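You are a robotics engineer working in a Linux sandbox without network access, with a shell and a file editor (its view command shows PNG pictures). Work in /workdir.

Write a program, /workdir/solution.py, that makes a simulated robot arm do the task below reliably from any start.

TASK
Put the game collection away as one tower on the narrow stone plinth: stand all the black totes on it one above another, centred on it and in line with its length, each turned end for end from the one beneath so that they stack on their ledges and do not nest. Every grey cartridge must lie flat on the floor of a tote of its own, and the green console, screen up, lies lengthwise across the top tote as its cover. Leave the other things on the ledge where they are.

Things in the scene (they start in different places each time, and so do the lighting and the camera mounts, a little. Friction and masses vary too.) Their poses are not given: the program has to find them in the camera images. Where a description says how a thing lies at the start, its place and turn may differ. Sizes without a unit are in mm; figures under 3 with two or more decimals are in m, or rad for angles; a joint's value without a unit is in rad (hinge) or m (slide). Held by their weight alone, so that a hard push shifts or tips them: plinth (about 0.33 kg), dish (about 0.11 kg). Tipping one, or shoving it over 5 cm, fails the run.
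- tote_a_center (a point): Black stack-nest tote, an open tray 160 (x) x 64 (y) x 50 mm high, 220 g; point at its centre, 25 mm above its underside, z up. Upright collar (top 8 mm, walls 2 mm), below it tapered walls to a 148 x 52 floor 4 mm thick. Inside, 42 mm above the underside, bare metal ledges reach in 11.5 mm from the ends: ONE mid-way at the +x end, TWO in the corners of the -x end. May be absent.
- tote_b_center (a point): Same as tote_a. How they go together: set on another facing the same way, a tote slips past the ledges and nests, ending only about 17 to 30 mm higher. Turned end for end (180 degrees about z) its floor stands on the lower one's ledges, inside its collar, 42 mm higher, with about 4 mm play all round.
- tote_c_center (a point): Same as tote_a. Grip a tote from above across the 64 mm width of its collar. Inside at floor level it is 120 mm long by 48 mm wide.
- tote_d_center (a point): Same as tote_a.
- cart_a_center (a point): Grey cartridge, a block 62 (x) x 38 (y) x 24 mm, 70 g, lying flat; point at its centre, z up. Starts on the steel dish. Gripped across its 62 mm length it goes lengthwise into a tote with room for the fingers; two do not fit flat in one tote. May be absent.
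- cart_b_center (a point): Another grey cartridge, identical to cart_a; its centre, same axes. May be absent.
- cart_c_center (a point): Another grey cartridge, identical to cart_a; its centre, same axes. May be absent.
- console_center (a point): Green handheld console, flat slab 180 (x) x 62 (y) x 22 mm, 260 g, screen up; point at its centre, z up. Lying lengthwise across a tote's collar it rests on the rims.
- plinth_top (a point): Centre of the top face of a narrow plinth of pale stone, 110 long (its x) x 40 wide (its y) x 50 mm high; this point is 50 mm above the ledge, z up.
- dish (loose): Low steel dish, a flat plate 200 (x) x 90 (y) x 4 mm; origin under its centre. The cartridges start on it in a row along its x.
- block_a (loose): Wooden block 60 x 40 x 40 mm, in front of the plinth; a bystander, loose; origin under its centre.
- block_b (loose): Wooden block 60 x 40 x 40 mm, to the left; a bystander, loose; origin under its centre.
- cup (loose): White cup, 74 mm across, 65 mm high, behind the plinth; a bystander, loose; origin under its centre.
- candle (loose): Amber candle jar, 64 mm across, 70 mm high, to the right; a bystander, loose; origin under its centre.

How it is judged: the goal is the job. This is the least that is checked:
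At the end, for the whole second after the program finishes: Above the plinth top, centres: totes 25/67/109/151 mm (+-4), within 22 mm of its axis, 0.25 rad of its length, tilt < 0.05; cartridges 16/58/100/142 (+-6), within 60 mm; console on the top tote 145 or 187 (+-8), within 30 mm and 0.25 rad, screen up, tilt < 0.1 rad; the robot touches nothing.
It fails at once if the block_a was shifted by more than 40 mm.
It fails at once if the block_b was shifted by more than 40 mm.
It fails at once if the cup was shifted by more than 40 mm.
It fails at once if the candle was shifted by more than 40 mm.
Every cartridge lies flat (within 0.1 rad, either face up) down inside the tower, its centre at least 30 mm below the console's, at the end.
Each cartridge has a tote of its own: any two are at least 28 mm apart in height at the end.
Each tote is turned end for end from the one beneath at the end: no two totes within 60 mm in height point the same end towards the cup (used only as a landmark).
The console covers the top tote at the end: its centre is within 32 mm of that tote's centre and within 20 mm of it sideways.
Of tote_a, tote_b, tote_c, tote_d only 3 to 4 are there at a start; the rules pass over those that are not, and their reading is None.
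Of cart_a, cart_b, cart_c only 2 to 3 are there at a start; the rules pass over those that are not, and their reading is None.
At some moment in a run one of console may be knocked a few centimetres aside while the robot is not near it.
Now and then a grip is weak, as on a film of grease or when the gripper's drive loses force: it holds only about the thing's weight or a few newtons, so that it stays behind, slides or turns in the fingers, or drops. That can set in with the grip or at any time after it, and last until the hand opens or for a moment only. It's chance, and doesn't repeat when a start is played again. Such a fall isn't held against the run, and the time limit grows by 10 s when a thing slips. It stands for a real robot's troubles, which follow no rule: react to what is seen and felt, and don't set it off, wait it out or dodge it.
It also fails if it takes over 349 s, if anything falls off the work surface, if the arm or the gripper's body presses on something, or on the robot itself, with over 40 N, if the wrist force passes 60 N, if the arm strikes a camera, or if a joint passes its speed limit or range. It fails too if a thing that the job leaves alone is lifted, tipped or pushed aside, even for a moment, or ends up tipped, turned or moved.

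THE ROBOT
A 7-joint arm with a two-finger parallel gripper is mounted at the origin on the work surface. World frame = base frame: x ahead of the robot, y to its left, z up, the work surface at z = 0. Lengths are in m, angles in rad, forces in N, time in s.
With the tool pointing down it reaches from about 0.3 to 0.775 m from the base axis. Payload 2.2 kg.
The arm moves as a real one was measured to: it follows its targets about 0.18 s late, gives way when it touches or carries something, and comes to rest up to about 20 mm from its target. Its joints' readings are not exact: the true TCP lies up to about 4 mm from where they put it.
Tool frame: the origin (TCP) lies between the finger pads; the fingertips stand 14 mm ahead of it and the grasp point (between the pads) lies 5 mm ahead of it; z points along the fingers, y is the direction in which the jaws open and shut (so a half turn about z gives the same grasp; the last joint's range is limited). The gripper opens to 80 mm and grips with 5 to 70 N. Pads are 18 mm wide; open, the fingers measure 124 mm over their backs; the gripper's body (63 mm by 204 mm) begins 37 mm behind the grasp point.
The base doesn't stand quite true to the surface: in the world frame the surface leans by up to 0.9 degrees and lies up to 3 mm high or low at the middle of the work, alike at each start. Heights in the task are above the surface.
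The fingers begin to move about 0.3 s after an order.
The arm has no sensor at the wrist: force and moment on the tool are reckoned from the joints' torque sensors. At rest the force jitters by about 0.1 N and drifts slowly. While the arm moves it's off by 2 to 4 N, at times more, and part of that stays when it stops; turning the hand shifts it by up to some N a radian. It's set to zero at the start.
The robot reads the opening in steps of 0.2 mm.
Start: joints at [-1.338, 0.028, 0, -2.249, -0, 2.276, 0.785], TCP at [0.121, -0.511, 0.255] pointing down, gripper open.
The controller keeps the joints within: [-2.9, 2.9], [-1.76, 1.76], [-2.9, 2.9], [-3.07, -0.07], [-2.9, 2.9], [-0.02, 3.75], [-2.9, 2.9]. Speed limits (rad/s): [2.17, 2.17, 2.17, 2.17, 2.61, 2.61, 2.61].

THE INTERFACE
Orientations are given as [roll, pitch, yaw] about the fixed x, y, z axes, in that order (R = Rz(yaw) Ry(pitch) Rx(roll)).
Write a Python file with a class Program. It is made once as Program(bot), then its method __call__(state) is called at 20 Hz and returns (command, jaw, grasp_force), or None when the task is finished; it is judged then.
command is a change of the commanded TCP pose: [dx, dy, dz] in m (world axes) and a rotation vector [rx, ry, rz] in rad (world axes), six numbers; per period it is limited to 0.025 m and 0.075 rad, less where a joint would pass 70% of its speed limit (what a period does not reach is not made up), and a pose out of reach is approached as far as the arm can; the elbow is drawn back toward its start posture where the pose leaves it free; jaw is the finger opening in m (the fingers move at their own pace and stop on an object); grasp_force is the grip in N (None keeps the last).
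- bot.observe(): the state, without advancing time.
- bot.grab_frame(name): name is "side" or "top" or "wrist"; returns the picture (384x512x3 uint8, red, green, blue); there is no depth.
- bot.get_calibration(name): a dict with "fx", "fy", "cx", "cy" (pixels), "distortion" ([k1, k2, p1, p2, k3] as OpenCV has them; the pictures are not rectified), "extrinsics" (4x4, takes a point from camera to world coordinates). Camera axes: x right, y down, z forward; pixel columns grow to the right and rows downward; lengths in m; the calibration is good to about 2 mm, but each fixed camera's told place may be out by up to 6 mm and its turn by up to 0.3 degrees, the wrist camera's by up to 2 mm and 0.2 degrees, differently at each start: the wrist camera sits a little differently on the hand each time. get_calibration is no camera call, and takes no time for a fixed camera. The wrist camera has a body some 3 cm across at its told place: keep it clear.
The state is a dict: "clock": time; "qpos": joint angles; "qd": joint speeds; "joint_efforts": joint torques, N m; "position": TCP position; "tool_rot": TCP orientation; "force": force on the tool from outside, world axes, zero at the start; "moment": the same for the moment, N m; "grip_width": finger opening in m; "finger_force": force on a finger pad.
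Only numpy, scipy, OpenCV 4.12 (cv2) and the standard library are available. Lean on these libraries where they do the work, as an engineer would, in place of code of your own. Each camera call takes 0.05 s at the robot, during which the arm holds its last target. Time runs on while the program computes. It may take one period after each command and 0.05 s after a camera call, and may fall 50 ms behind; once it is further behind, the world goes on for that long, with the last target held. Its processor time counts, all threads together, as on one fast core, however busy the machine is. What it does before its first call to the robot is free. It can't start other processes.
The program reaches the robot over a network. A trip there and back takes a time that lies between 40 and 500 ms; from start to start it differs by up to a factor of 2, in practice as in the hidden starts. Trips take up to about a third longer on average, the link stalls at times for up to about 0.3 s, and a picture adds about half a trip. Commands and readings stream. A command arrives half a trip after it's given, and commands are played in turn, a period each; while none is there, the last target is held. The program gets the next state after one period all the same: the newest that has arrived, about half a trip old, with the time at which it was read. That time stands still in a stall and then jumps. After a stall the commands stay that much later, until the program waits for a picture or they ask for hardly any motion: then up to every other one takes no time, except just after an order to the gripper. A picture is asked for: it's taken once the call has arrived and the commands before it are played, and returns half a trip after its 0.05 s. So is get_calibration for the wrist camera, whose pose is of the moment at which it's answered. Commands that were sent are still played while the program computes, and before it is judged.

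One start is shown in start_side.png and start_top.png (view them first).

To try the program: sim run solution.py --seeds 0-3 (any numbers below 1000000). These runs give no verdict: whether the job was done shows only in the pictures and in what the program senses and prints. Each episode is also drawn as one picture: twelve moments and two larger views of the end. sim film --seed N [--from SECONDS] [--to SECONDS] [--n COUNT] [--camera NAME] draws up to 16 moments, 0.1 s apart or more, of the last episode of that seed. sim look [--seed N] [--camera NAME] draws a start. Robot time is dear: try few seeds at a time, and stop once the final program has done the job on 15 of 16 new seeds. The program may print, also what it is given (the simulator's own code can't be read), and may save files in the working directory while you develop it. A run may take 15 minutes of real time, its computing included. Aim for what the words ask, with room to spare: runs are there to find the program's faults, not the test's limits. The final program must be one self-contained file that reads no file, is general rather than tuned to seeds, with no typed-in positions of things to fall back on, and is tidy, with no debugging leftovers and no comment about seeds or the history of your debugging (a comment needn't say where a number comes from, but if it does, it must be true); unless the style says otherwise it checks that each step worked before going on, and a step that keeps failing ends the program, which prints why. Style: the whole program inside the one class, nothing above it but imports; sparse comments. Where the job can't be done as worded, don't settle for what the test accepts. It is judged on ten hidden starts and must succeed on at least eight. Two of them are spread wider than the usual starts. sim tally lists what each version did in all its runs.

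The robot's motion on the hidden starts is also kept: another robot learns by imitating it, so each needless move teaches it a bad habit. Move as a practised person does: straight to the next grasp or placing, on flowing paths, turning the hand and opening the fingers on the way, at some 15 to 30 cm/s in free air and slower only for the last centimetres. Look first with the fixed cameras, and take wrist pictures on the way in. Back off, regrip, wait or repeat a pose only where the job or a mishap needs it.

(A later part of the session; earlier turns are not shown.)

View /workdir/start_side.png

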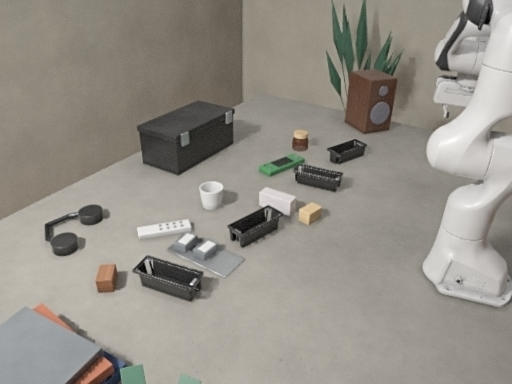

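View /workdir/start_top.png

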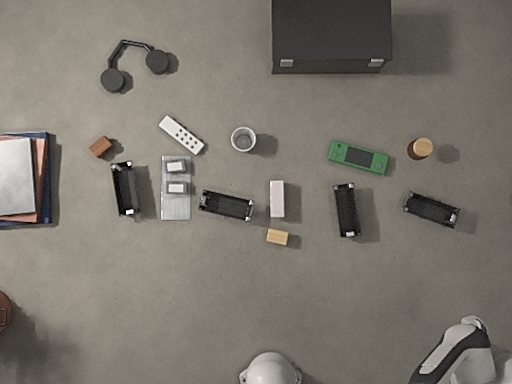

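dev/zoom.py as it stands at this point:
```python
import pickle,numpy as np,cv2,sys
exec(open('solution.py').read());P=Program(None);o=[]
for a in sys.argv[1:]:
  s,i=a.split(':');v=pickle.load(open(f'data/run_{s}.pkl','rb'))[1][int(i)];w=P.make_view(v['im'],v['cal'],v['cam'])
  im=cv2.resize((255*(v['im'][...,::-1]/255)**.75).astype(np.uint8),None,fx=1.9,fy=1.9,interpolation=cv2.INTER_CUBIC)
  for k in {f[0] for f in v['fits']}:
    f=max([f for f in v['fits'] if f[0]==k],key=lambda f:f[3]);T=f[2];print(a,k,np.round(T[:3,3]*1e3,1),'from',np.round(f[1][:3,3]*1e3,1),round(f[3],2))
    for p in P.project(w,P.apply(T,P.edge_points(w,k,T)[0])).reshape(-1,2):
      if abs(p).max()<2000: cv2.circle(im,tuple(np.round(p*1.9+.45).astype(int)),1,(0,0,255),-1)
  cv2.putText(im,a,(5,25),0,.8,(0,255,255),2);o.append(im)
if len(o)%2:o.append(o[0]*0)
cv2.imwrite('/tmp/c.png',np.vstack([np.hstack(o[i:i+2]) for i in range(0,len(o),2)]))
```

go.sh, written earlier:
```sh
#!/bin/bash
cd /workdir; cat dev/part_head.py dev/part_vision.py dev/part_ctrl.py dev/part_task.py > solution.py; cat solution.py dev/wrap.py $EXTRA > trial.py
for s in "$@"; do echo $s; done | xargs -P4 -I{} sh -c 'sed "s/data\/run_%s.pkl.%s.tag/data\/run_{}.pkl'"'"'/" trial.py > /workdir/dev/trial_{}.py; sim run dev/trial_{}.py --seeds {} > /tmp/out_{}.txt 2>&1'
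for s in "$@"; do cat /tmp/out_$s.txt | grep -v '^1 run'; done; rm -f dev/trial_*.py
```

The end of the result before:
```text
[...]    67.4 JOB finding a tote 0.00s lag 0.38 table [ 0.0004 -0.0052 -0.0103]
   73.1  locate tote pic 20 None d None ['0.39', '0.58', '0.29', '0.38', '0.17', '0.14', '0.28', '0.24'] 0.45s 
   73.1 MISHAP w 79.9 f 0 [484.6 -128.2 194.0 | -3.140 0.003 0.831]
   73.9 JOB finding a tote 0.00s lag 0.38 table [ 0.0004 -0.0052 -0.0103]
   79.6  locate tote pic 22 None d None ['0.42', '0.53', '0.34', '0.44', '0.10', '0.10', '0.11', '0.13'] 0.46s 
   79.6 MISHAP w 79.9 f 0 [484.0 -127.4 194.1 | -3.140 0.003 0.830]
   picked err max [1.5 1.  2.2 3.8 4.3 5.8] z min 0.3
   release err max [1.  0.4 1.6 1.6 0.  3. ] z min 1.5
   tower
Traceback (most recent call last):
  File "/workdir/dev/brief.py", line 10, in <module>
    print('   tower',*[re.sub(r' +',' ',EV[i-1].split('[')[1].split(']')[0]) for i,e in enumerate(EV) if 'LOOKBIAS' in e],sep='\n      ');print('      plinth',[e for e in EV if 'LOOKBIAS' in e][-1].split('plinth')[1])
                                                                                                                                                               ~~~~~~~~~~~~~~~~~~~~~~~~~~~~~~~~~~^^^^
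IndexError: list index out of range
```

```bash
cd /workdir; for s in 6 7 8 9; do cp data/run_$s.pkl data/keep/c$s.pkl; done; python3 dev/show.py 9 | cut -c1-170 | tail -42;  python3 dev/show.py 7 | cut -c1-170 | sed -n '/^5[4-9]/,/^7[0-9]/p'; python3 dev/show.py 6 | cut -c1-170 | sed -n '/^3[0-9]/,/^56/p'; python3 dev/zoom.py 8:8 8:10 6:9 6:22 7:19 7:20
```

View /tmp/c.png

```text
34.4  locate cartridge pic 9 [463.4 192.0 7.0 | 0.005 0.000 2.378] d [3.4 1.4 1.2] ['1.00'] 0.01s ev 1.04
36.2  picked err [-0.8 -0.5  1.  -3.8  0.7  6.9] w 63.6 f 50 open 0.08 [-0.1 -0.0 51.0 | -3.142 0.000 0.000]
37.6 MISHAP injected tote [514.4 124.2 176.4 | -3.139 0.002 1.341]
38.5 MISHAP w 54.5 f 0 [546.2 88.5 182.4 | 3.135 -0.004 0.756]
38.9 JOB finding a tote 0.00s lag 0.46 table [ 0.0024 -0.0058 -0.0033]
40.5  locate tote pic 10 [501.2 110.9 0.5 | -0.001 0.007 0.290] d [-45.3  22.6  -1.4] ['0.76'] 0.11s ev 1.55
40.5 JOB checking the tower 0.00s lag 0.39 table [ 0.0024 -0.0058 -0.0033]
42.0  locate tote pic 11 [575.4 44.5 52.0 | 0.008 -0.001 -2.879] d [ 0.7 -4.3  0.1] ['0.79'] 0.02s ev 2.08
42.0  locate cartridge pic 11 [575.0 50.5 55.1 | 0.008 0.000 -2.899] d [-0.5  6.  -0.9] ['1.00'] 0.01s ev 1.47
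42.0 JOB stacking a tote 0.03s lag 0.38 table [ 0.0024 -0.0058 -0.0033]
43.6  locate tote pic 12 [502.3 108.9 2.1 | -0.002 0.004 0.289] d [ 1.1 -2.   1.7] ['0.76'] 0.01s ev 2.02
43.6  locate cartridge pic 12 None d None ['0.37', '0.40', '0.22', '0.22', '0.23', '0.23', '0.38', '0.34'] 0.06s 
43.6  locate cartridge body pic 12 None d None ['0.37', '0.35', '0.43', '0.48', '0.24', '0.21'] 0.02s 
43.6 MISHAP w 79.9 f 0 [501.5 110.4 146.0 | -3.139 0.002 0.292]
44.0 JOB finding a cartridge 0.00s lag 0.37 table [ 0.0024 -0.0058 -0.0033]
45.7  locate cartridge pic 13 [573.2 49.3 54.5 | 0.002 -0.003 -2.900] d [ 70.9 -59.6  48.4] ['0.38', '0.38', '0.21', '0.15', '0.28', '0.33', '0.48', '0.52'] 0.15s ev 1.98
45.7 JOB loading a cartridge 0.04s lag 0.35 table [ 0.0024 -0.0058 -0.0033]
48.2  locate cartridge pic 14 [574.8 50.6 54.8 | 0.003 -0.004 -2.898] d [1.6 1.3 0.3] ['1.00'] 0.01s ev 1.18
50.1  picked err [-0.   0.8  0.7  2.  -0.2  0.3] w 61.7 f 50 open 0.078 [-0.9 -0.0 25.7 | 3.142 0.000 -1.571]
52.0  inhand pic 15 [-1.2 0.1 24.9 | -3.131 0.001 -1.568] d [ -0.4   0.1  -0.8   1.4 -10.2   2.9] 1 ['1.00']
52.0  locate tote pic 15 [503.1 108.1 2.9 | -0.000 0.004 0.286] d [ 0.8 -0.7  0.8] ['0.77'] 0.02s ev 1.72
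53.6 MISHAP w 61.7 f 63 [509.3 111.2 82.0 | 3.112 -0.007 1.865]
56.5  release err [-1.  -0.1  1.3 -1.2  3.8  7.3] F [-6.6  0.6 -1.4]
57.3 JOB loading a cartridge 0.03s lag 0.38 table [ 0.0024 -0.0058 -0.0033]
59.0  locate cartridge pic 16 [485.1 201.4 1.8 | 0.003 -0.011 -2.849] d [1.2 1.4 0.1] ['1.00'] 0.01s ev 2.98
60.8  picked err [-0.5 -0.   1.  -3.2  0.9  3.4] w 61.5 f 50 open 0.078 [-0.1 -0.0 26.0 | 3.142 0.000 -1.571]
62.8  inhand pic 17 [-1.2 0.1 26.4 | -3.135 0.001 -1.570] d [-1.2  0.1  0.4  1.1 -6.8  1. ] 1 ['1.00']
62.8  locate tote pic 17 [502.5 109.9 2.8 | 0.002 0.005 0.289] d [-0.6  1.7 -0.1] ['0.79'] 0.02s ev 1.52
64.4 MISHAP w 61.5 f 62 [508.6 111.2 82.3 | 3.118 -0.003 1.860]
67.3  release err [-3.1 -0.4  0.7 -1.  10.1  6. ] F [-9.9 -2.4  8.4]
68.0 JOB loading a cartridge 0.03s lag 0.41 table [ 0.0024 -0.0058 -0.0033]
69.7  locate cartridge pic 18 [482.7 201.1 1.6 | 0.002 -0.016 -2.852] d [1.  1.6 0.6] ['1.00'] 0.01s ev 2.74
71.4  picked err [-0.6 -0.7 -9.7 -1.2  0.5  0.7] w 61.7 f 50 open 0.078 [0.5 -0.0 15.3 | 3.142 0.000 -1.571]
73.3  inhand pic 19 [-0.1 0.1 15.4 | 3.141 0.004 -1.573] d [-0.5  0.1  0.1  3.5  0.3 -2.5] 1 ['1.00']
73.3  locate tote pic 19 [504.0 110.3 2.2 | 0.004 0.007 0.280] d [ 1.4  0.4 -0.6] ['0.71', '0.70', '0.71', '0.69'] 0.03s ev 1.43
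74.6 MISHAP injected cartridge [504.2 110.3 36.2 | -3.139 0.002 1.848]
74.6 MISHAP w 61.7 f 57 [512.0 110.8 80.4 | 3.111 0.005 1.853]
75.8 JOB finding a cartridge 0.00s lag 0.52 table [ 0.0024 -0.0058 -0.0033]
77.7  locate cartridge pic 20 [564.0 126.9 -2.6 | 0.002 -0.007 -2.873] d [50.4 14.7 -4.6] ['0.64', '0.64', '0.31', '0.36', '0.35', '0.38', '0.31', '0.32'] 0.26s ev 0.58
77.7 JOB checking the tower 0.00s lag 0.37 table [ 0.0024 -0.0058 -0.0033]
80.5  locate tote pic 21 [575.9 46.0 53.0 | 0.007 0.000 -2.875] d [0.4 1.5 0.9] ['0.86'] 0.02s ev 2.10
80.5 MISHAP w 79.9 f 0 [575.1 42.9 195.8 | -3.141 -0.002 0.184]
55.6  locate tote pic 16 [501.3 -508.9 5.1 | -0.003 -0.004 -1.703] d [-2.8 -3.   5. ] ['0.99'] 0.02s ev 2.16
57.2  picked err [-0.2  0.4 -0.7  1.6  0.3  2.1] w 63.6 f 50 open 0.08 [-0.4 -0.0 49.3 | 3.142 0.000 3.142]
61.1  inhand pic 17 [0.9 1.2 50.6 | 3.137 0.007 3.139] d [ 1.4  1.2  1.4  4.1 -6.6 -2.2] 1 ['0.80']
63.6  inhand pic 18 [0.9 1.3 50.8 | 3.137 0.008 3.139] d [-0.   0.1  0.1  0.2 -1.1 -0.7] 1 ['0.80']
66.1  inhand pic 19 [0.9 1.3 50.7 | 3.137 0.008 3.139] d [-0.  -0.  -0.  -0.1 -0.4 -0.1] 1 ['0.80']
68.5  inhand pic 20 [0.9 1.3 50.7 | 3.137 0.008 3.139] d [-0.  -0.  -0.  -0.  -0.   0.1] 1 ['0.80']
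68.5 MISHAP w 63.6 f 50 [448.5 117.5 253.7 | 3.133 -0.004 -0.264]
71.5  release err [ 0.1 -0.5  6.7  0.9  0.1 -9.2] F [-4.4  3.2  4.4]
31.0  locate cartridge pic 8 [655.0 239.7 3.1 | 0.002 -0.005 1.425] d [-1.1 -1.6 -1.5] ['1.00'] 0.01s ev 3.85
32.8  picked err [-0.2  0.5  0.7  0.6 -0.3 -0.7] w 61.7 f 50 open 0.078 [0.3 -0.0 25.7 | 3.142 0.000 -1.571]
36.9  inhand pic 9 [-1.4 -0.3 23.3 | -3.138 -0.001 -1.574] d [-1.7 -0.3 -2.3 -1.4 -3.4 -3. ] 1 ['1.00']
36.9  locate tote pic 9 [475.2 -482.9 -5.6 | -0.009 -0.002 -2.378] d [-5.2  1.3 -2.1] ['0.54', '0.54', '0.31', '0.36'] 0.03s ev 3.54
40.0  inhand pic 10 [-1.6 -0.3 23.4 | -3.135 -0.002 -1.576] d [-0.2  0.   0.1 -0.6 -3.4 -2.3] 1 ['1.00']
42.9  inhand pic 11 [-1.5 -0.3 23.4 | -3.138 -0.003 -1.577] d [ 0.1  0.   0.  -1.3  3.5 -1. ] 1 ['1.00']
45.6  inhand pic 12 [-1.5 -0.2 23.4 | -3.139 -0.004 -1.578] d [-0.   0.   0.  -0.6  0.3 -0.6] 1 ['1.00']
45.6 MISHAP w 61.7 f 50 [476.7 -484.9 46.3 | -3.137 0.006 -0.814]
49.5  inhand pic 13 [-1.5 -0.2 23.4 | -3.140 -0.008 -1.577] d [-0.   0.1 -0.1 -3.8  1.6  0.7] 1 ['1.00']
52.0  inhand pic 14 [-1.6 -0.1 23.3 | -3.140 -0.011 -1.576] d [-0.1  0.1 -0.1 -3.3 -0.3  0.9] 1 ['1.00']
54.4  inhand pic 15 [-1.6 -0.1 23.2 | -3.140 -0.013 -1.576] d [ 0.   0.  -0.1 -2.2  0.2  0.3] 1 ['1.00']
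54.4  release err [ 0.1 -0.1 -0.4 -0.5  1.1  0.9] F [-3.3  2.6 -2.3]
55.1 JOB finding a cartridge 0.00s lag 0.33 table [-0.0016 -0.0058  0.0083]
57.0  locate cartridge pic 16 [413.1 -420.3 5.9 | 0.010 0.001 0.760] d [  3.    4.8 -14.3] ['0.42', '0.42', '1.00'] 0.04s ev 2.84
57.0 JOB loading a cartridge 0.02s lag 0.32 table [-0.0016 -0.0058  0.0083]
58.5  locate cartridge pic 17 [412.1 -420.0 4.7 | 0.010 0.001 0.766] d [-0.9  0.3 -1.2] ['1.00'] 0.01s ev 3.32
60.3  picked err [ 0.2 -0.3  0.3 -0.3  0.6 -2. ] w 61.7 f 50 open 0.078 [-0.4 -0.0 25.3 | 3.142 0.000 -1.571]
61.8  inhand pic 18 [-2.1 -0.3 25.0 | 3.137 -0.002 -1.571] d [-1.7 -0.3 -0.4 -2.3  4.6 -0.6] 1 ['1.00']
61.8  locate tote pic 18 [474.5 -484.8 -1.4 | -0.006 -0.002 -2.378] d [-0.7 -2.   4.2] ['0.24', '0.34', '0.67', '0.65'] 0.04s ev 3.13
63.5 MISHAP injected cartridge [476.1 -487.0 26.2 | -3.138 0.015 -0.808]
63.9  release err [ 0.9 -1.9  8.2 -3.  -1.9 -5.1] F [-4.2  0.2  5.8]
64.3 JOB stacking a tote 0.01s lag 0.32 table [-0.0016 -0.0058  0.0083]
67.1  locate tote pic 19 [479.6 -483.9 5.5 | -0.005 0.000 -2.378] d [5.1 1.  6.9] ['0.95'] 0.02s ev 3.19
67.1  locate cartridge pic 19 [477.3 -488.9 8.7 | 0.005 0.000 0.756] d [-2.4 -5.  -0.9] ['1.00'] 0.01s ev 3.13
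68.8  picked err [-1.1  0.3  0.7 -0.7  1.3  1.9] w 63.6 f 50 open 0.08 [0.6 -0.0 50.7 | 3.142 0.000 3.142]
70.5 MISHAP injected tote [469.5 -193.0 157.5 | -3.133 0.003 0.277]
71.5 MISHAP w 52.2 f 0 [466.2 -56.2 183.9 | 3.140 -0.004 0.030]
71.9 JOB finding a tote 0.00s lag 0.51 table [-0.0016 -0.0058  0.0083]
73.6  locate tote pic 20 [416.3 -80.8 -5.0 | -0.010 -0.003 -2.853] d [-50.7 -24.6  -3.1] ['0.80', '0.87', '0.70', '0.65', '0.29', '0.33', '0.38', '0.35'] 0.64s ev 3.27
73.6 JOB checking the tower 0.00s lag 0.34 table [-0.0016 -0.0058  0.0083]
75.6  locate tote pic 21 [462.5 56.7 53.6 | 0.004 0.003 -0.141] d [1.5 0.2 0.7] ['0.98'] 0.02s ev 3.18
75.6  locate cartridge pic 21 [464.3 58.7 57.6 | -0.004 -0.003 3.014] d [1.8 2.  0. ] ['1.00'] 0.01s ev 3.33
75.6 JOB stacking a tote 0.02s lag 0.34 table [-0.0016 -0.0058  0.0083]
77.2  locate tote pic 22 [417.5 -83.6 -0.9 | -0.008 -0.005 -2.842] d [ 1.2 -2.8  4.1] ['0.61', '0.61', '0.46', '0.66'] 0.03s ev 3.17
77.2  locate cartridge pic 22 [393.9 -92.9 7.3 | 0.007 0.006 0.314] d [-23.6  -9.3   4.2] ['1.00'] 0.01s ev 3.31
78.9  picked err [ 0.3 -0.6  0.8  0.1  1.3 -3.1] w 63.6 f 50 open 0.08 [-0.1 -0.0 50.8 | 3.142 0.000 3.142]
81.0  inhand pic 23 [4.2 -0.1 46.5 | -3.139 -0.015 3.137] d [ 4.3 -0.1 -4.3 -2.1 14.8 -4.8] 3 ['0.60', '0.49', '1.00']
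82.5  release err [ 1.6  1.6  1.6  2.9 -6.2  3.1] F [-5.6  0.2 -0.8]
84.4  locate tote pic 24 [462.7 58.6 94.7 | -0.008 -0.002 3.003] d [-1. -0. -1.] ['1.00'] 0.02s ev 3.17
84.4  LOOKBIAS rad -1.0 tan 0.1 z -1.0 plinth [460.6 57.6 0.0 | -0.004 -0.001 3.008] False
84.4  locate cartridge pic 24 [432.7 61.5 97.8 | 0.008 0.002 -0.130] d [-30.6   3.   -1.4] ['1.00'] 0.01s ev 3.38
84.4 JOB stacking a tote 0.01s lag 0.33 table [-0.0016 -0.0058  0.0083]
86.5  locate tote pic 25 [533.1 -112.7 3.7 | 0.008 0.001 0.853] d [ 0.  -2.8  6.4] ['0.96'] 0.02s ev 2.48
88.1  picked err [ 0.6  0.2  1.1  0.7 -0.3  4. ] w 63.6 f 50 open 0.08 [-0.6 -0.0 51.1 | -3.142 0.000 0.000]
90.7  inhand pic 26 [0.1 -0.2 51.3 | 3.141 -0.002 0.002] d [ 0.7 -0.2  0.2 -1.  -1.5  1.8] 1 ['1.00']
92.0  release err [ 0.6  1.4  2.3  0.6 -3.   2.9] F [-5.9 -2.1 -0.6]
94.1  locate tote pic 27 [462.4 60.0 136.9 | 0.005 0.006 -0.132] d [-0.8  0.6 -1. ] ['0.97'] 0.02s ev 3.25
94.1  LOOKBIAS rad -0.7 tan 0.7 z -1.0 plinth [460.6 57.6 0.0 | -0.004 -0.001 3.008] False
94.1 JOB covering the tower 0.00s lag 0.34 table [-0.0003 -0.0035  0.006 ]
96.9  locate console pic 29 [624.8 -273.3 4.4 | -0.004 0.001 2.622] d [0.4 0.1 6.7] ['0.89'] 0.01s 
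98.6  picked err [ 0.8  0.7  1.2  4.  -3.4  2.1] w 61.7 f 50 open 0.078 [-0.4 -0.0 22.2 | 3.142 0.000 3.142]
101.4  inhand pic 30 [-2.2 -0.1 22.4 | -3.140 0.010 3.137] d [ -1.8  -0.1   0.2  -1.8 -10.4  -4.1] 1 ['0.84']
102.7  release err [-0.7  1.4  2.1  0.2  1.7  5. ] F [-5.9 -0.8  0.2]
104.7  locate console pic 31 [460.9 60.6 186.7 | -0.004 -0.007 3.014] d [-0.6  0.4 -1.4] ['0.89'] 0.01s 
104.7  LOOKBIAS rad -0.5 tan 0.5 z -1.4 plinth [460.6 57.6 0.0 | -0.004 -0.001 3.008] False
104.7 JOB None 0.00s lag 0.35 table [-0.0003 -0.0035  0.006 ]
8:8 tote [ 490.7 -118.     4.3] from [ 493.2 -121.     1.7] 0.45
8:10 tote [ 486.4 -128.    -1.5] from [ 484.9 -132.5    1.9] 0.53
6:9 cartridge [ 448.3 -451.3  111.6] from [ 449.3 -452.7  109.2] 1.0
6:9 tote [ 475.2 -482.9   -5.6] from [ 474.7 -482.7   -3.4] 0.54
6:22 cartridge [391.4 -85.3   7.4] from [390.  -85.9   3.3] 1.0
6:22 tote [414.4 -85.   -6.3] from [416.3 -80.8  -5. ] 0.66
7:19 tote [449.2 115.4 203.1] from [449.2 115.4 203.1] 0.8
7:20 tote [449.2 115.6 203. ] from [449.2 115.6 203. ] 0.8
```

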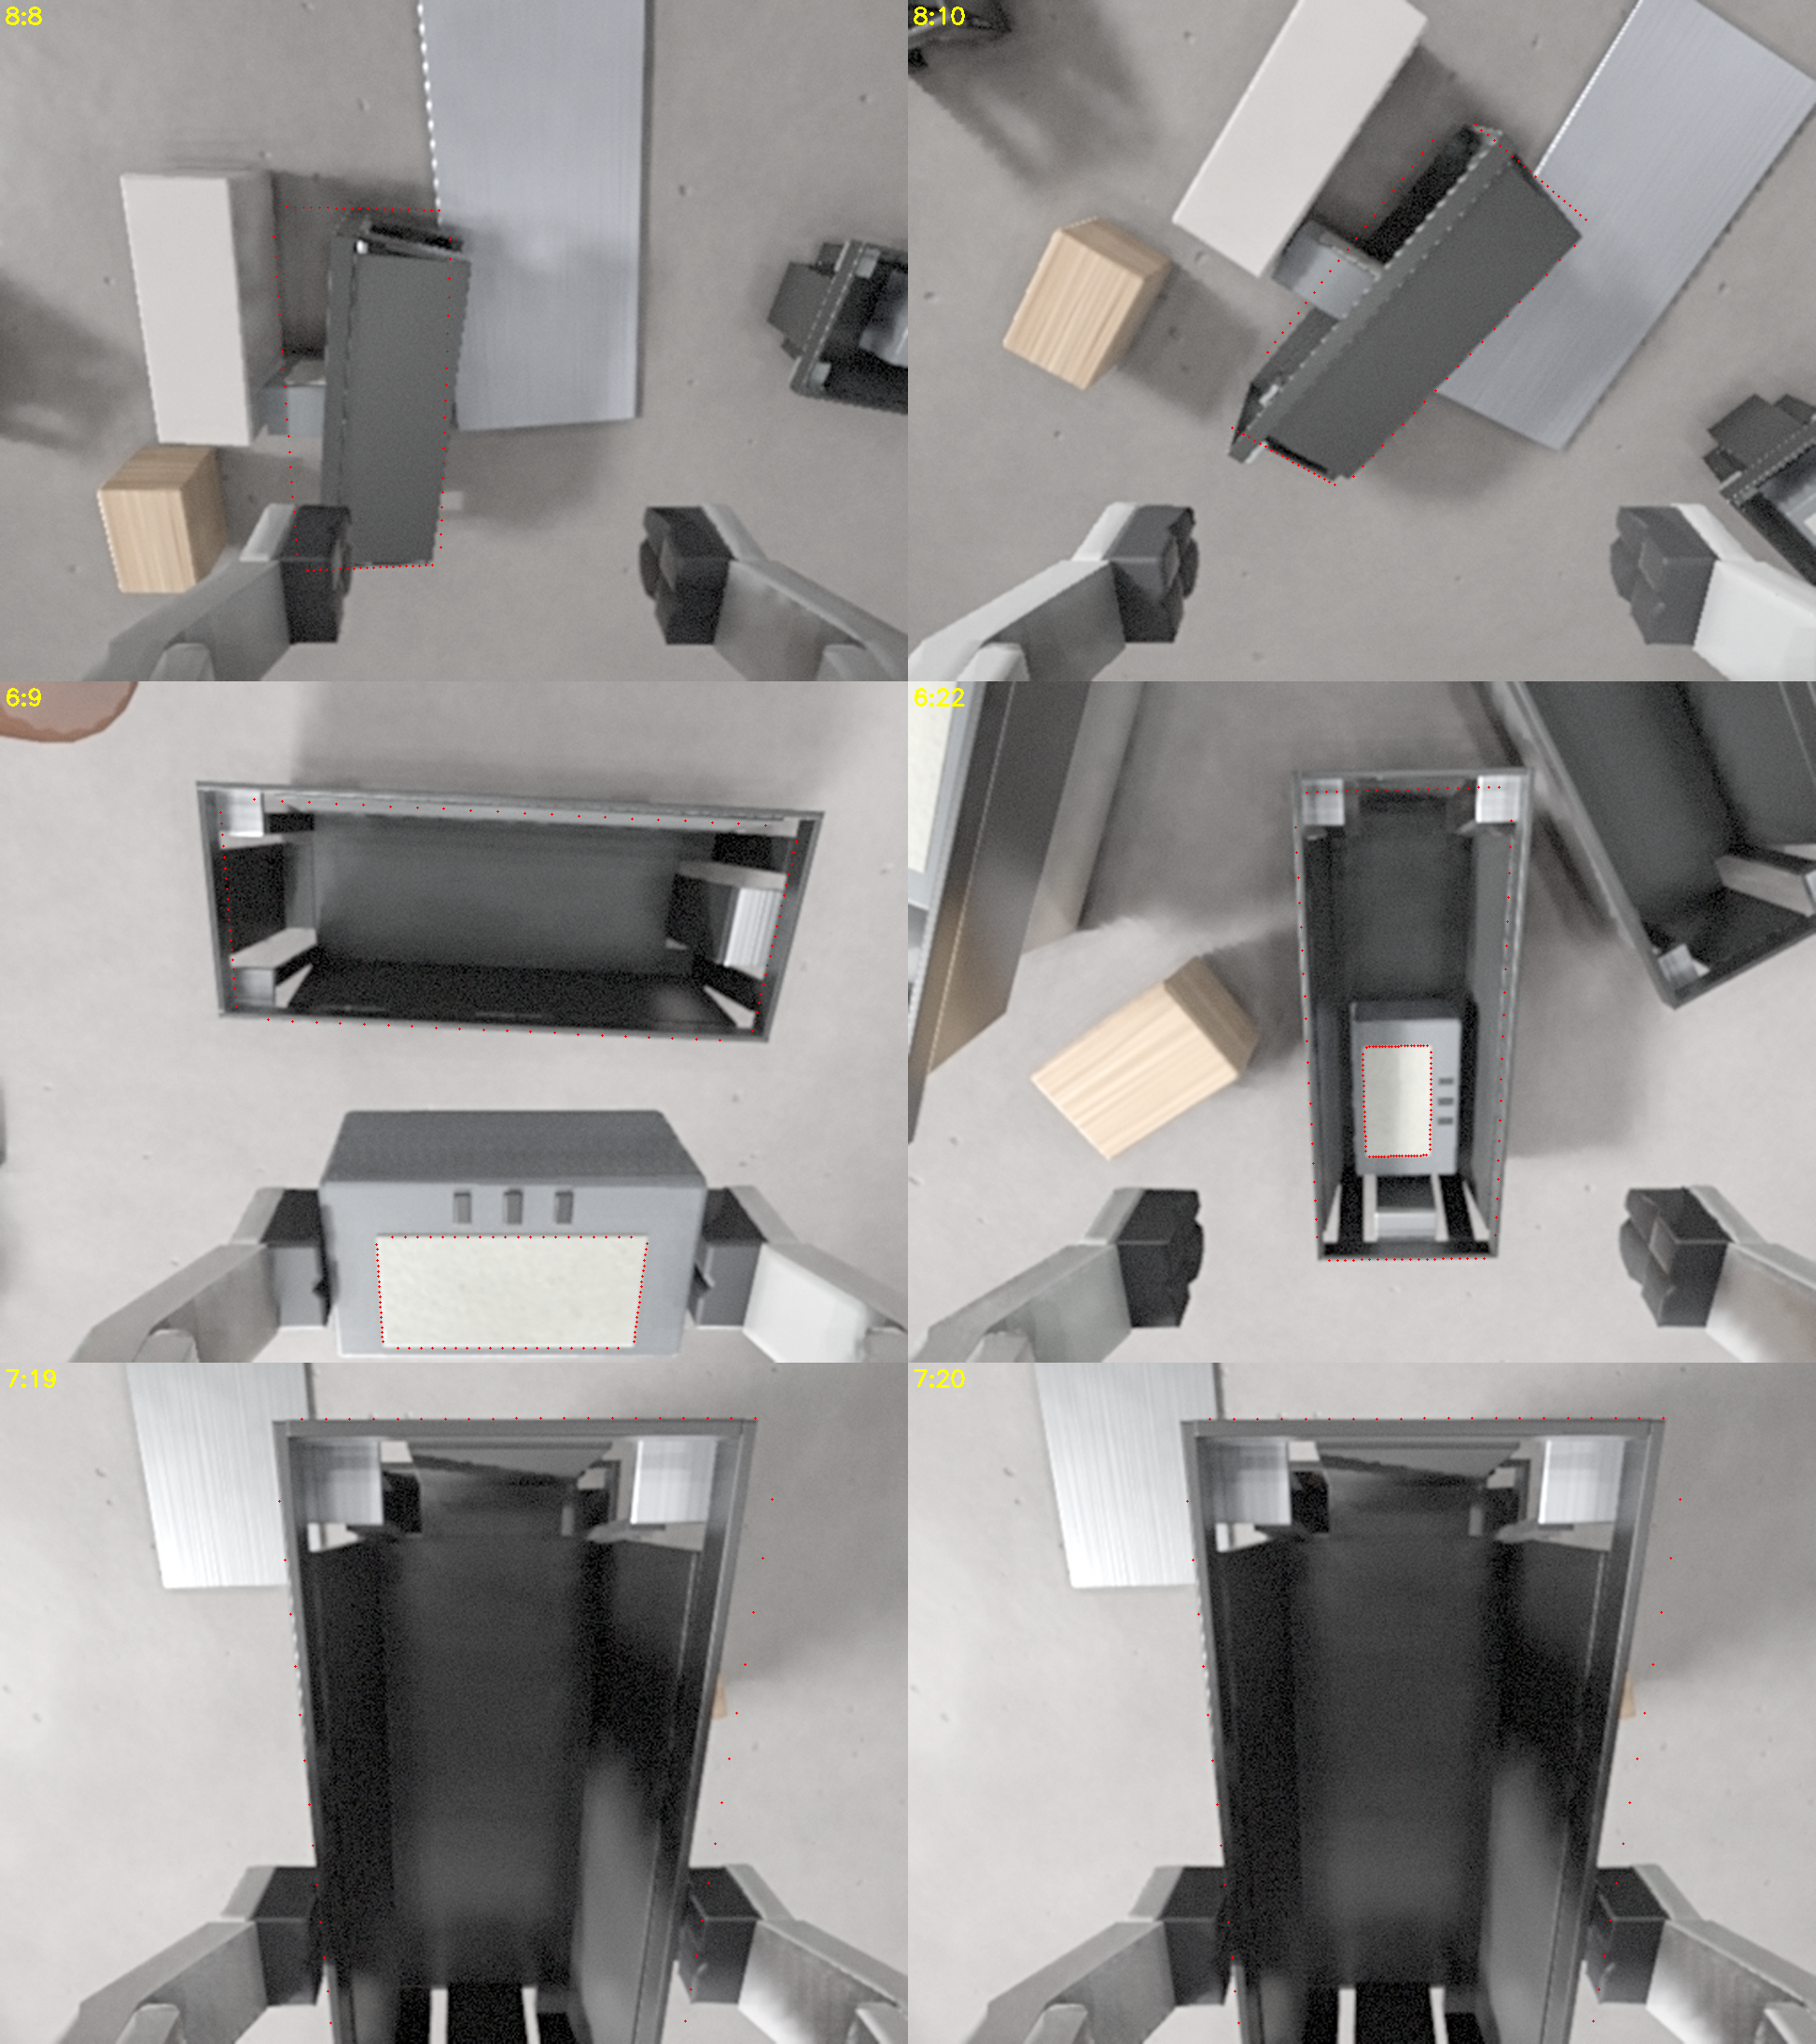

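```bash
cd /workdir; wc -l dev/part_*.py; cat dev/part_head.py dev/part_vision.py
```

```bash
cd /workdir; cat dev/part_ctrl.py; cat dev/go.sh dev/wrap.py dev/extra_drop.py dev/ed.py
```

```bash
cd /workdir; cat dev/part_task.py
```

```text
  222 dev/part_ctrl.py
   71 dev/part_head.py
  555 dev/part_task.py
  302 dev/part_vision.py
 1150 total
import itertools
from types import SimpleNamespace

import cv2
import numpy as np
from scipy.spatial.transform import Rotation


class Program:
    """Loads the cartridges into totes, stacks the totes on the plinth and covers them with the console."""

    class Mishap(Exception):
        """A step did not work and may be tried again."""

    class Thing:
        def __init__(self, kind, T):
            self.kind, self.T = kind, T
            self.rough = True  # seen by the top camera only
            self.lost = self.looked_for = False
            self.cartridge = None

    # Half length, half width and height. A thing's frame is under its centre, x along its length.
    SIZE = {"tote": (.080, .032, .050), "cartridge": (.031, .019, .024), "console": (.090, .031, .022),
            "plinth": (.055, .020, .050), "block": (.030, .020, .040), "remote": (.078, .020, .020),
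            "cup": (.037, .037, .065), "candle": (.032, .032, .070), "dish": (.125, .045, .004)}
    # Rectangles seen on a thing: image channel, sign of (inside - outside), offset in y, and the
    # (half length, half width, height) of each level that may form the outline.
    OUTLINES = {
        "tote": [("grey", -1, 0, [(.080, .032, .050), (.080, .032, .042), (.074, .026, 0)])],
        "cartridge": [("grey", 1, .004, [(.0223, .0121, .024)])],
        "cartridge body": [("grey", 1, 0, [(.0308, .0188, .024)])],
        "console": [("green", 1, 0, [(.0897, .0307, .020), (.0897, .0307, .002)]),
                    ("grey", -1, 0, [(.042, .025, .022)])],
        "plinth": [("grey", 1, 0, [(.055, .020, .050)])],
        "block": [("warm", 1, 0, [(.030, .020, .040), (.030, .020, 0)])],
        "remote": [("grey", 1, 0, [(.078, .020, .020)])]}
    # Least contrast, and least share of the outline, for a find in the top picture.
    EVIDENCE = {"tote": (.16, .4), "cartridge": (.15, .85), "console": (.05, .5), "plinth": (.2, .7), "remote": (.15, .5)}
    FEWEST = {"plinth": 1, "console": 1, "tote": 3, "cartridge": 2}
    WEIGHT = {"tote": 2.2, "cartridge": .7, "console": 2.6}
    GRIP_HEIGHT = {"tote": .045, "cartridge": .020, "console": .016}
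    STACK_PITCH, TOTE_FLOOR = .042, .004
    PERIOD, SPEED, TURN_RATE, GRIP_FORCE = .05, .28, 1.2, 50

    # The arm's links (a, d, alpha), and its joints' errors and servo as fitted to recorded pictures and motion.
    LINKS = [(0, .333, 0), (0, 0, -1), (0, .316, 1), (.0825, 0, 1), (-.0825, .384, -1), (0, 0, 1), (.088, 0, 1)]
    JOINT_OFFSET, JOINT_PLAY = np.array([0, 0, 0, 0, .028, 0, -.02]), .0011
    STIFFNESS = np.array([43, 54, 56, 27.7, 35, 46, 10.4]), np.repeat([400, 9], 3)
    DAMPING = np.array([1.8, 8, 2, 5.2, 2.9, 4, 1.3]), np.repeat([32.5, .9], 3)
    FRICTION = np.array([.63, 1.55, .75, 1.2, .83, 1.02, .41])
    BIAS = np.array([.28, 1.73, -.22, -1.22, 0, .44, 0])
    INERTIA, ELBOW_MASS, WRIST_MASS = np.array([0, .49, 0, 0, .08, .38, .1]), 9, 4.8
    JOINT_STEP = .66 * PERIOD * np.array([2.17] * 4 + [2.61] * 3)

    def __init__(self, bot):
        self.bot = bot
        self.table_rows = list(np.diag([1 / .003, 1 / .015, 1 / .015, 0])[:3])
        self.table = np.zeros(3)
        self.top_error, self.top_samples = np.zeros(2), 0
        self.things, self.tower = [], []
        self.held = self.in_hand = self.links = None
        self.mount_checked, self.tower_in_doubt = False, False
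        self.jaw, self.load, self.contact = .08, 0., False
        ring = [(.062 * np.cos(a), .062 * np.sin(a), -.095) for a in np.arange(12) * np.pi / 6]
        camera = self.rectangle(.02, .02, -.058, .04) + [.073, -.009, 0]
        self.BODY = np.vstack([self.rectangle(.0315, .102, -.032), camera, ring])
        self.script = self.run()

    def __call__(self, state):
        self.read(state)
        return next(self.script, None)

    # ---------------------------------------------------------------- geometry

    @staticmethod
    def pose(x=0., y=0., z=0., yaw=0., pitch=0., roll=0.):
        T = np.eye(4)
        T[:3, :3] = Rotation.from_euler("xyz", [roll, pitch, yaw]).as_matrix()
        T[:3, 3] = x, y, z
        return T

    @staticmethod
    def nudged(T, step):
        out = T.copy()
        out[:3, 3] += step[:3]
        out[:3, :3] = cv2.Rodrigues(np.array(step[3:], float))[0] @ T[:3, :3]
        return out

    @staticmethod
    def difference(A, B):
        """The step that takes pose B to pose A."""
        return np.concatenate([A[:3, 3] - B[:3, 3], Rotation.from_matrix(A[:3, :3] @ B[:3, :3].T).as_rotvec()])

    @staticmethod
    def apply(T, points):
        return np.asarray(points) @ T[:3, :3].T + T[:3, 3]

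    @staticmethod
    def heading(T):
        return np.arctan2(T[1, 0], T[0, 0])

    @staticmethod
    def distance(A, B):
        return np.hypot(*(A[:2, 3] - B[:2, 3]))

    @staticmethod
    def tilt(A, B):
        return np.arccos(np.clip(A[:3, 2] @ B[:3, 2], -1, 1))

    def on_table(self, x, y, yaw=0., height=0.):
        level, slope_x, slope_y = self.table
        z = level + slope_x * (x - .5) + slope_y * y + height
        return self.nudged(self.pose(x, y, z, yaw), [0, 0, 0, slope_y, -slope_x, 0])

    def height(self, T):
        return T[2, 3] - self.on_table(*T[:2, 3])[2, 3]

    def note_table(self, T, height):
        """Refit the surface's level and lean with a thing seen standing at a known height."""
        self.table_rows.append(np.array([1, T[0, 3] - .5, T[1, 3], T[2, 3] - height]) / .0015)
        rows = np.array(self.table_rows)
        self.table = np.linalg.lstsq(rows[:, :3], rows[:, 3], rcond=None)[0]

    # ---------------------------------------------------------------- vision

    def make_view(self, image, calibration, camera):
        K = np.array([[calibration["fx"], 0, calibration["cx"]], [0, calibration["fy"], calibration["cy"]], [0, 0, 1]])
        rgb = cv2.undistort(image, K, np.asarray(calibration["distortion"], float)).astype(np.float32)
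        r, g, b = cv2.split(rgb)
        grey = (r + g + b) / 3
        level = cv2.blur(grey, (41, 41)) + 8
        usable = np.zeros(grey.shape, np.uint8)
        usable[4:-4, 4:-4] = 1
        return SimpleNamespace(P=K @ np.linalg.inv(camera)[:3], centre=camera[:3, 3], usable=usable, grey=grey,
                               lit=np.percentile(grey[::8, ::8], 70),
                               white=cv2.min(cv2.min(r, g), b), green=(g - (r + b) / 2) / level,
                               warm=(r - b) / (grey + 8))

    @staticmethod
    def project(view, points):
        h = points @ view.P[:, :3].T + view.P[:, 3]
        return h[..., :2] / np.maximum(h[..., 2:], 1e-3)

    def sample(self, view, image, points):
        pixels = self.project(view, points).astype(np.float32).reshape(1, -1, 2)
        return cv2.remap(image, pixels, None, cv2.INTER_LINEAR, borderMode=cv2.BORDER_REPLICATE).reshape(points.shape[:-1])

    def patch(self, view, T, x, y, z):
        """Grey values over the rectangle x[0]..x[1], y[0]..y[1] of a thing."""
        grid = np.array([(u, v, z) for u in np.linspace(*x, 5) for v in np.linspace(*y, 5)])
        return self.sample(view, view.grey, self.apply(T, grid))

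    @staticmethod
    def rectify(view, image, plane, half, cell):
        """The image as seen straight onto the x-y plane of a pose; `half` cells each way."""
        grid = np.array([[cell, 0, -cell * half[0]], [0, cell, -cell * half[1]], [0, 0, 0], [0, 0, 1]])
        return cv2.warpPerspective(image, view.P @ plane @ grid, (2 * half[0] + 1, 2 * half[1] + 1),
                                   flags=cv2.INTER_LINEAR | cv2.WARP_INVERSE_MAP, borderMode=cv2.BORDER_REPLICATE)

    def search(self, view, kind, around, reach, turns, cell=.002, count=1):
        """Best (score, pose) matches near a pose: a rectangle that stands out on all four sides."""
        channel, sign, _, levels = self.OUTLINES[kind][0]
        length, width, top = levels[0]
        image = getattr(view, channel) if channel != "grey" else sign * np.log((view.white if sign > 0 else view.grey) + 8)
        nx, ny, n = (round(size / cell - .1) for size in (length, width, reach))
        band = 1 if kind == "cartridge" else 2
        pad = nx + 2 * band + 1
        at = lambda a, dx, dy: a[pad + dy:pad + dy + 2 * n + 1, pad + dx:pad + dx + 2 * n + 1]
        found = []
        for turn in turns:
            frame = around @ self.pose(yaw=turn)
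            flat = self.rectify(view, image, frame @ self.pose(z=top), (n + pad, n + pad), cell)
            sides = []
            if kind == "tote" and cell < .002:
                # Close up the glossy inside may be as bright as the table, so only the rim's edge counts.
                for (dx, dy), run in (((1, 0), (1, 2 * ny - 1)), ((0, 1), (2 * nx - 1, 1))):
                    slope = cv2.Sobel(flat, cv2.CV_32F, dx, dy)
                    for s in (-1, 1):
                        edge = cv2.blur(np.clip(-s * slope, -.2, 1), run)
                        sides.append(at(cv2.dilate(edge, np.ones((1 + 2 * dy, 1 + 4 * dx))), s * dx * nx, s * dy * ny))
            else:
                along, across = cv2.blur(flat, (2 * nx - 1, 2 * band - 1)), cv2.blur(flat, (2 * band - 1, 2 * ny - 1))
                inner, outer = ([at(along, 0, s * (ny + b)) for s in (-1, 1)] + [at(across, s * (nx + b), 0) for s in (-1, 1)]
                                for b in (-band, band))
                if kind == "cartridge" and cell > .002:  # from afar, a label is evenly white
                    inner = [np.minimum.reduce(inner)] * 4
                sides = [np.minimum(i - o, .3 if kind == "cartridge" and cell < .002 else 9) for i, o in zip(inner, outer)]
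            score = np.minimum.reduce(sides) * .6 + sum(sides) * .1
            for _ in range(count):
                _, best, _, (col, row) = cv2.minMaxLoc(score)
                found.append((best, frame @ self.pose((col - n) * cell, (row - n) * cell)))
                cv2.circle(score, (col, row), 2 * ny, -9, -1)
        distinct = []
        for score, T in sorted(found, key=lambda f: -f[0]):
            if len(distinct) < count and all(self.distance(T, other) > 1.9 * width for _, other in distinct):
                distinct.append((score, T))
        return distinct

    def edge_points(self, view, kind, T):
        """Points on a thing's visible outlines, their outward normals, and the (channel, sign) of each run of them."""
        eye = self.apply(np.linalg.inv(T), view.centre)
        points, normals, looks = [], [], []
        for channel, sign, offset, levels in self.OUTLINES[kind]:
            for axis, side in itertools.product((0, 1), (-1, 1)):
                level = max(levels, key=lambda l: (l[axis] - side * eye[axis]) / (eye[2] - l[2]))
                run = np.zeros((20, 3))
                run[:, axis] = side * level[axis]
                run[:, 1 - axis] = np.linspace(-.88, .88, 20) * level[1 - axis]
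                points.append(run + [0, offset, level[2]])
                normals.append(np.tile(np.eye(3)[axis] * side, (20, 1)))
                looks.append((channel, sign))
        return np.array(points), np.array(normals), looks

    def scan_edges(self, view, kind, T, window):
        """For points on a thing's outlines: their pixels, the outward direction there, and the offset to the image's edge."""
        local, normals, looks = self.edge_points(view, kind, T)
        pixels, ahead, beside = (self.project(view, self.apply(T, local + .001 * step))
                                 for step in (0, normals, np.cross([0, 0, 1], normals)))
        out = (beside - pixels)[..., ::-1] * [1, -1] / np.linalg.norm(beside - pixels, axis=-1, keepdims=True).clip(1e-6)
        per_mm = ((ahead - pixels) * out).sum(-1, keepdims=True)
        out *= np.sign(per_mm)
        steps = np.arange(-window - 1, window + 1.01, .25)
        # A tote's rim is 2 mm wide: its outer edge may have a second edge inside it, but none outside.
        rims = 2 * abs(per_mm) * (kind == "tote" and abs(per_mm).mean() > 1)
        # Nothing darker than a cartridge's body counts, which leaves only the edge of its label.
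        darkest = min(np.percentile(self.patch(view, T, (s * .025, s * .028), (-.007, .015), .024), 15)
                      for s in (-1, 1)) if kind == "cartridge" and abs(per_mm).mean() > 1 else -np.inf
        slopes = []
        for centre, direction, rim, (channel, sign) in zip(pixels, out, rims, looks):
            def slope(inward):
                scan = centre[:, None] + (steps - inward)[..., None] * direction[:, None]
                profile = cv2.blur(cv2.remap(getattr(view, channel), scan.astype(np.float32), None, cv2.INTER_CUBIC), (3, 3))
                profile = np.maximum(profile, .9 * darkest)
                scale = profile.mean(1, keepdims=True) + 8 if channel == "grey" else .5
                return sign * (profile[:, :-8] - profile[:, 8:]), scale, profile[:, 8:]
            edge, scale, beyond = slope(0)
            inner, outer = (abs(slope(s * rim)[0]) if rim.any() else 0 * edge for s in (1, -1))
            slopes.append([(edge - outer) / scale, inner / scale, beyond])
        edge, inner, beyond = np.concatenate(slopes, 1)
        peak = np.argmax(edge + np.minimum(.8 * inner, 2.5 * edge.clip(0)), axis=1)
        edge, inner, beyond = (a[np.arange(len(peak)), peak] for a in (edge, inner, beyond))
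        miss = steps[4:-4][peak]
        # Against a shadow the outer edge may vanish, and a lone edge is then the inner one.
        lone = (inner < .5 * edge) & (beyond < .72 * view.lit)
        seen = cv2.remap(view.usable, pixels.astype(np.float32), None, cv2.INTER_NEAREST).ravel() > 0
        return SimpleNamespace(points=self.apply(T, local).reshape(-1, 3), pixels=pixels.reshape(-1, 2), out=out.reshape(-1, 2),
                               miss=miss, if_inner=miss + rims.ravel() * lone, seen=seen.sum(),
                               trust=seen * (abs(miss) < window) * np.clip(edge / .08 - .4, 0, 1))

    def fit(self, view, kind, start, spread, windows):
        """Fit a thing's outlines to image edges, within about `spread` of a starting pose along its own axes.

        Returns the pose and the share of the outline that agrees."""
        T, agreed = start, 0.
        for window in windows:
            scan = self.scan_edges(view, kind, T, window)
            if scan.seen < 20:
                return T, 0.
            moves = [*np.eye(3), *(np.cross(axis, scan.points - T[:3, 3]) for axis in np.eye(3))]
            J = np.array([((self.project(view, scan.points + 1e-4 * m) - scan.pixels) * scan.out).sum(1) for m in moves]).T / 1e-4
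            firmness = np.kron(np.eye(2), start[:3, :3].T) / np.array(spread)[:, None]
            prior, step = firmness @ self.difference(start, T), np.zeros(6)
            for tolerance in (window / 2, window / 4, 1., .7):
                miss = np.where(abs(scan.if_inner - J @ step) + .7 < abs(scan.miss - J @ step), scan.if_inner, scan.miss)
                weight = np.sqrt(scan.trust) / (1 + ((miss - J @ step) / tolerance) ** 2) / 1.5
                step = np.linalg.lstsq(np.vstack([J * weight[:, None], firmness]), np.r_[miss * weight, prior], rcond=None)[0]
            T = self.nudged(T, step)
            agreed = (scan.trust * (abs(miss - J @ step) < 1)).sum() / scan.seen
        return T, agreed

    def end_evidence(self, view, kind, T):
        """Positive if the thing points the way T does, negative if it is turned end for end."""
        if kind == "cartridge":
            # Three dark marks stand beside the label, on the side with the wider margin.
            stripes = lambda y: np.dot([-2, 3, -2, 3, -2], np.log(self.patch(view, T, (-.0082, .0082), y, .024) + 8).reshape(5, 5).mean(1))
            return stripes((-.016, -.012)) - stripes((.020, .024))
        evidence = 0.
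        for end in (-1, 1):
            x = (end * .069, end * .075)
            middle, left, right = (np.log(np.percentile(self.patch(view, T, x, y, .042), 40) + 8)
                                   for y in ((-.007, .007), (.021, .026), (-.026, -.021)))
            evidence += end * (middle - (left + right) / 2)
        return evidence

    def oriented(self, view, kind, T):
        if kind not in ("tote", "cartridge") or self.end_evidence(view, kind, T) >= 0:
            return T
        return T @ self.pose(y=2 * self.OUTLINES[kind][0][2], yaw=np.pi)

    def find_all(self, view, kind, count, taken):
        """Up to `count` things of a kind in the work area that stand clear of those already found."""
        turns = np.arange(0, np.pi, np.pi / (12 if kind == "cartridge" else 24))
        ground = cv2.medianBlur(view.grey.astype(np.uint8), 71).astype(np.float32) + 1
        if kind == "tote":  # without the bright ledges
            view = SimpleNamespace(**{**vars(view), "grey": cv2.morphologyEx(view.grey, cv2.MORPH_OPEN, np.ones((7, 7)))})
        length, width, top = self.SIZE[kind]
        core = np.array([(u * length, v * width, top) for u in (-.6, -.3, 0, .3, .6) for v in (-.4, 0, .4)])
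        found = []
        for score, T in self.search(view, kind, self.on_table(.5, 0), .62, turns, .003, count + 6):
            if len(found) == count or T[0, 3] < .1 or not .22 < np.hypot(*T[:2, 3]) < (1 if kind == "remote" else .8):
                continue
            start = self.on_table(*T[:2, 3], self.heading(T), .004 * (kind == "cartridge"))
            T, agreed = self.fit(view, kind, start, (.005, .005, 1e-4, 1e-3, 1e-3, .1), (2, 2, 2))
            inside = self.apply(T, core)
            shade = np.median(self.sample(view, view.grey, inside) / self.sample(view, ground, inside))
            least_score, least_agreed = self.EVIDENCE[kind]
            if (score * agreed > least_score and agreed > least_agreed and (shade < .8 if kind == "tote" else kind == "console" or shade > 1.1)
                    and self.gaps(inside, self.solids(taken + found))[0].min(initial=1) > 0):
                found.append(self.Thing(kind, T))
        return found

    def find_cup(self, view):
        """The cup's rim: a ring that is whiter than what lies just inside and outside it, all the way round."""
        cell, half = .003, (110, 210)
        plane = self.on_table(.55, 0, height=self.SIZE["cup"][2])
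        flat = self.rectify(view, np.log(view.white + 8), plane, half, cell)
        spokes = []
        for a in np.arange(16) * np.pi / 8:
            inner, rim, outer = (cv2.warpAffine(flat, np.c_[np.eye(2), r / cell * np.array([np.cos(a), np.sin(a)])],
                                                flat.shape[::-1], borderMode=cv2.BORDER_REPLICATE) for r in (.026, .034, .042))
            spokes.append(2 * rim - inner - outer)
        col, row = cv2.minMaxLoc(np.sort(spokes, axis=0)[:10].mean(0))[3]
        return self.Thing("cup", self.on_table(*self.apply(plane, [(col - half[0]) * cell, (row - half[1]) * cell, 0])[:2]))

    def find_wood(self, view):
        """The warm-coloured bystanders: the largest is the candle, the next two are the blocks."""
        cell, half = .002, (160, 310)
        plane = self.on_table(.5, 0, height=.045)
        flat = self.rectify(view, view.warm, plane, half, cell)
        mask = cv2.morphologyEx(np.uint8(flat > np.median(flat) + .17), cv2.MORPH_OPEN, np.ones((7, 7)))
        _, _, stats, centres = cv2.connectedComponentsWithStats(mask)
        found = []
        for k in 1 + np.argsort(-stats[1:, cv2.CC_STAT_AREA])[:3]:
            T = self.on_table(*self.apply(plane, [*(centres[k] - half) * cell, 0])[:2])
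            if found:
                T = self.search(view, "block", T, .008, np.arange(12) * np.pi / 12)[0][1]
                T = self.fit(view, "block", T, (.005, .005, 1e-4, 1e-3, 1e-3, .2), (3, 2))[0]
            found.append(self.Thing("block" if found else "candle", T))
        return found

    def find_things(self, view):
        found = [self.find_cup(view)] + self.find_wood(view)
        for kind, count in (("console", 1), ("plinth", 1), ("remote", 1), ("tote", 4), ("cartridge", 3)):
            found += self.find_all(view, kind, count, found)
        for thing in found:
            thing.T = self.oriented(view, thing.kind, thing.T)
        return found


    def dish_under(self, cartridges):
        """The dish, long enough to cover it whichever of its places the cartridges take."""
        first, last = max(itertools.combinations([c.T for c in cartridges], 2), key=lambda pair: self.distance(*pair))
        dx, dy = (last - first)[:2, 3]
        return self.Thing("dish", self.on_table(*(first + last)[:2, 3] / 2, np.arctan2(dy, dx)))

    def solids(self, things):
        """Upright rounded boxes, a row each: x, y, heading, half length, half width, radius, top."""
        rows = []
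        for thing in things:
            length, width, top = self.SIZE[thing.kind]
            radius = width * (thing.kind in ("cup", "candle"))
            rows.append([*thing.T[:2, 3], self.heading(thing.T), length - radius, width - radius, radius, thing.T[2, 3] + top])
        return np.array(rows).reshape(-1, 7)

    @staticmethod
    def gaps(points, solids):
        """Sideways and upward distance of every point from every solid."""
        x, y, heading, length, width, radius, top = solids.T
        dx, dy = points[..., :1] - x, points[..., 1:2] - y
        c, s = np.cos(heading), np.sin(heading)
        u, v = abs(dx * c + dy * s) - length, abs(dy * c - dx * s) - width
        sideways = np.hypot(u.clip(0), v.clip(0)) + np.maximum(u, v).clip(None, 0) - radius
        return sideways, points[..., 2:] - top
```

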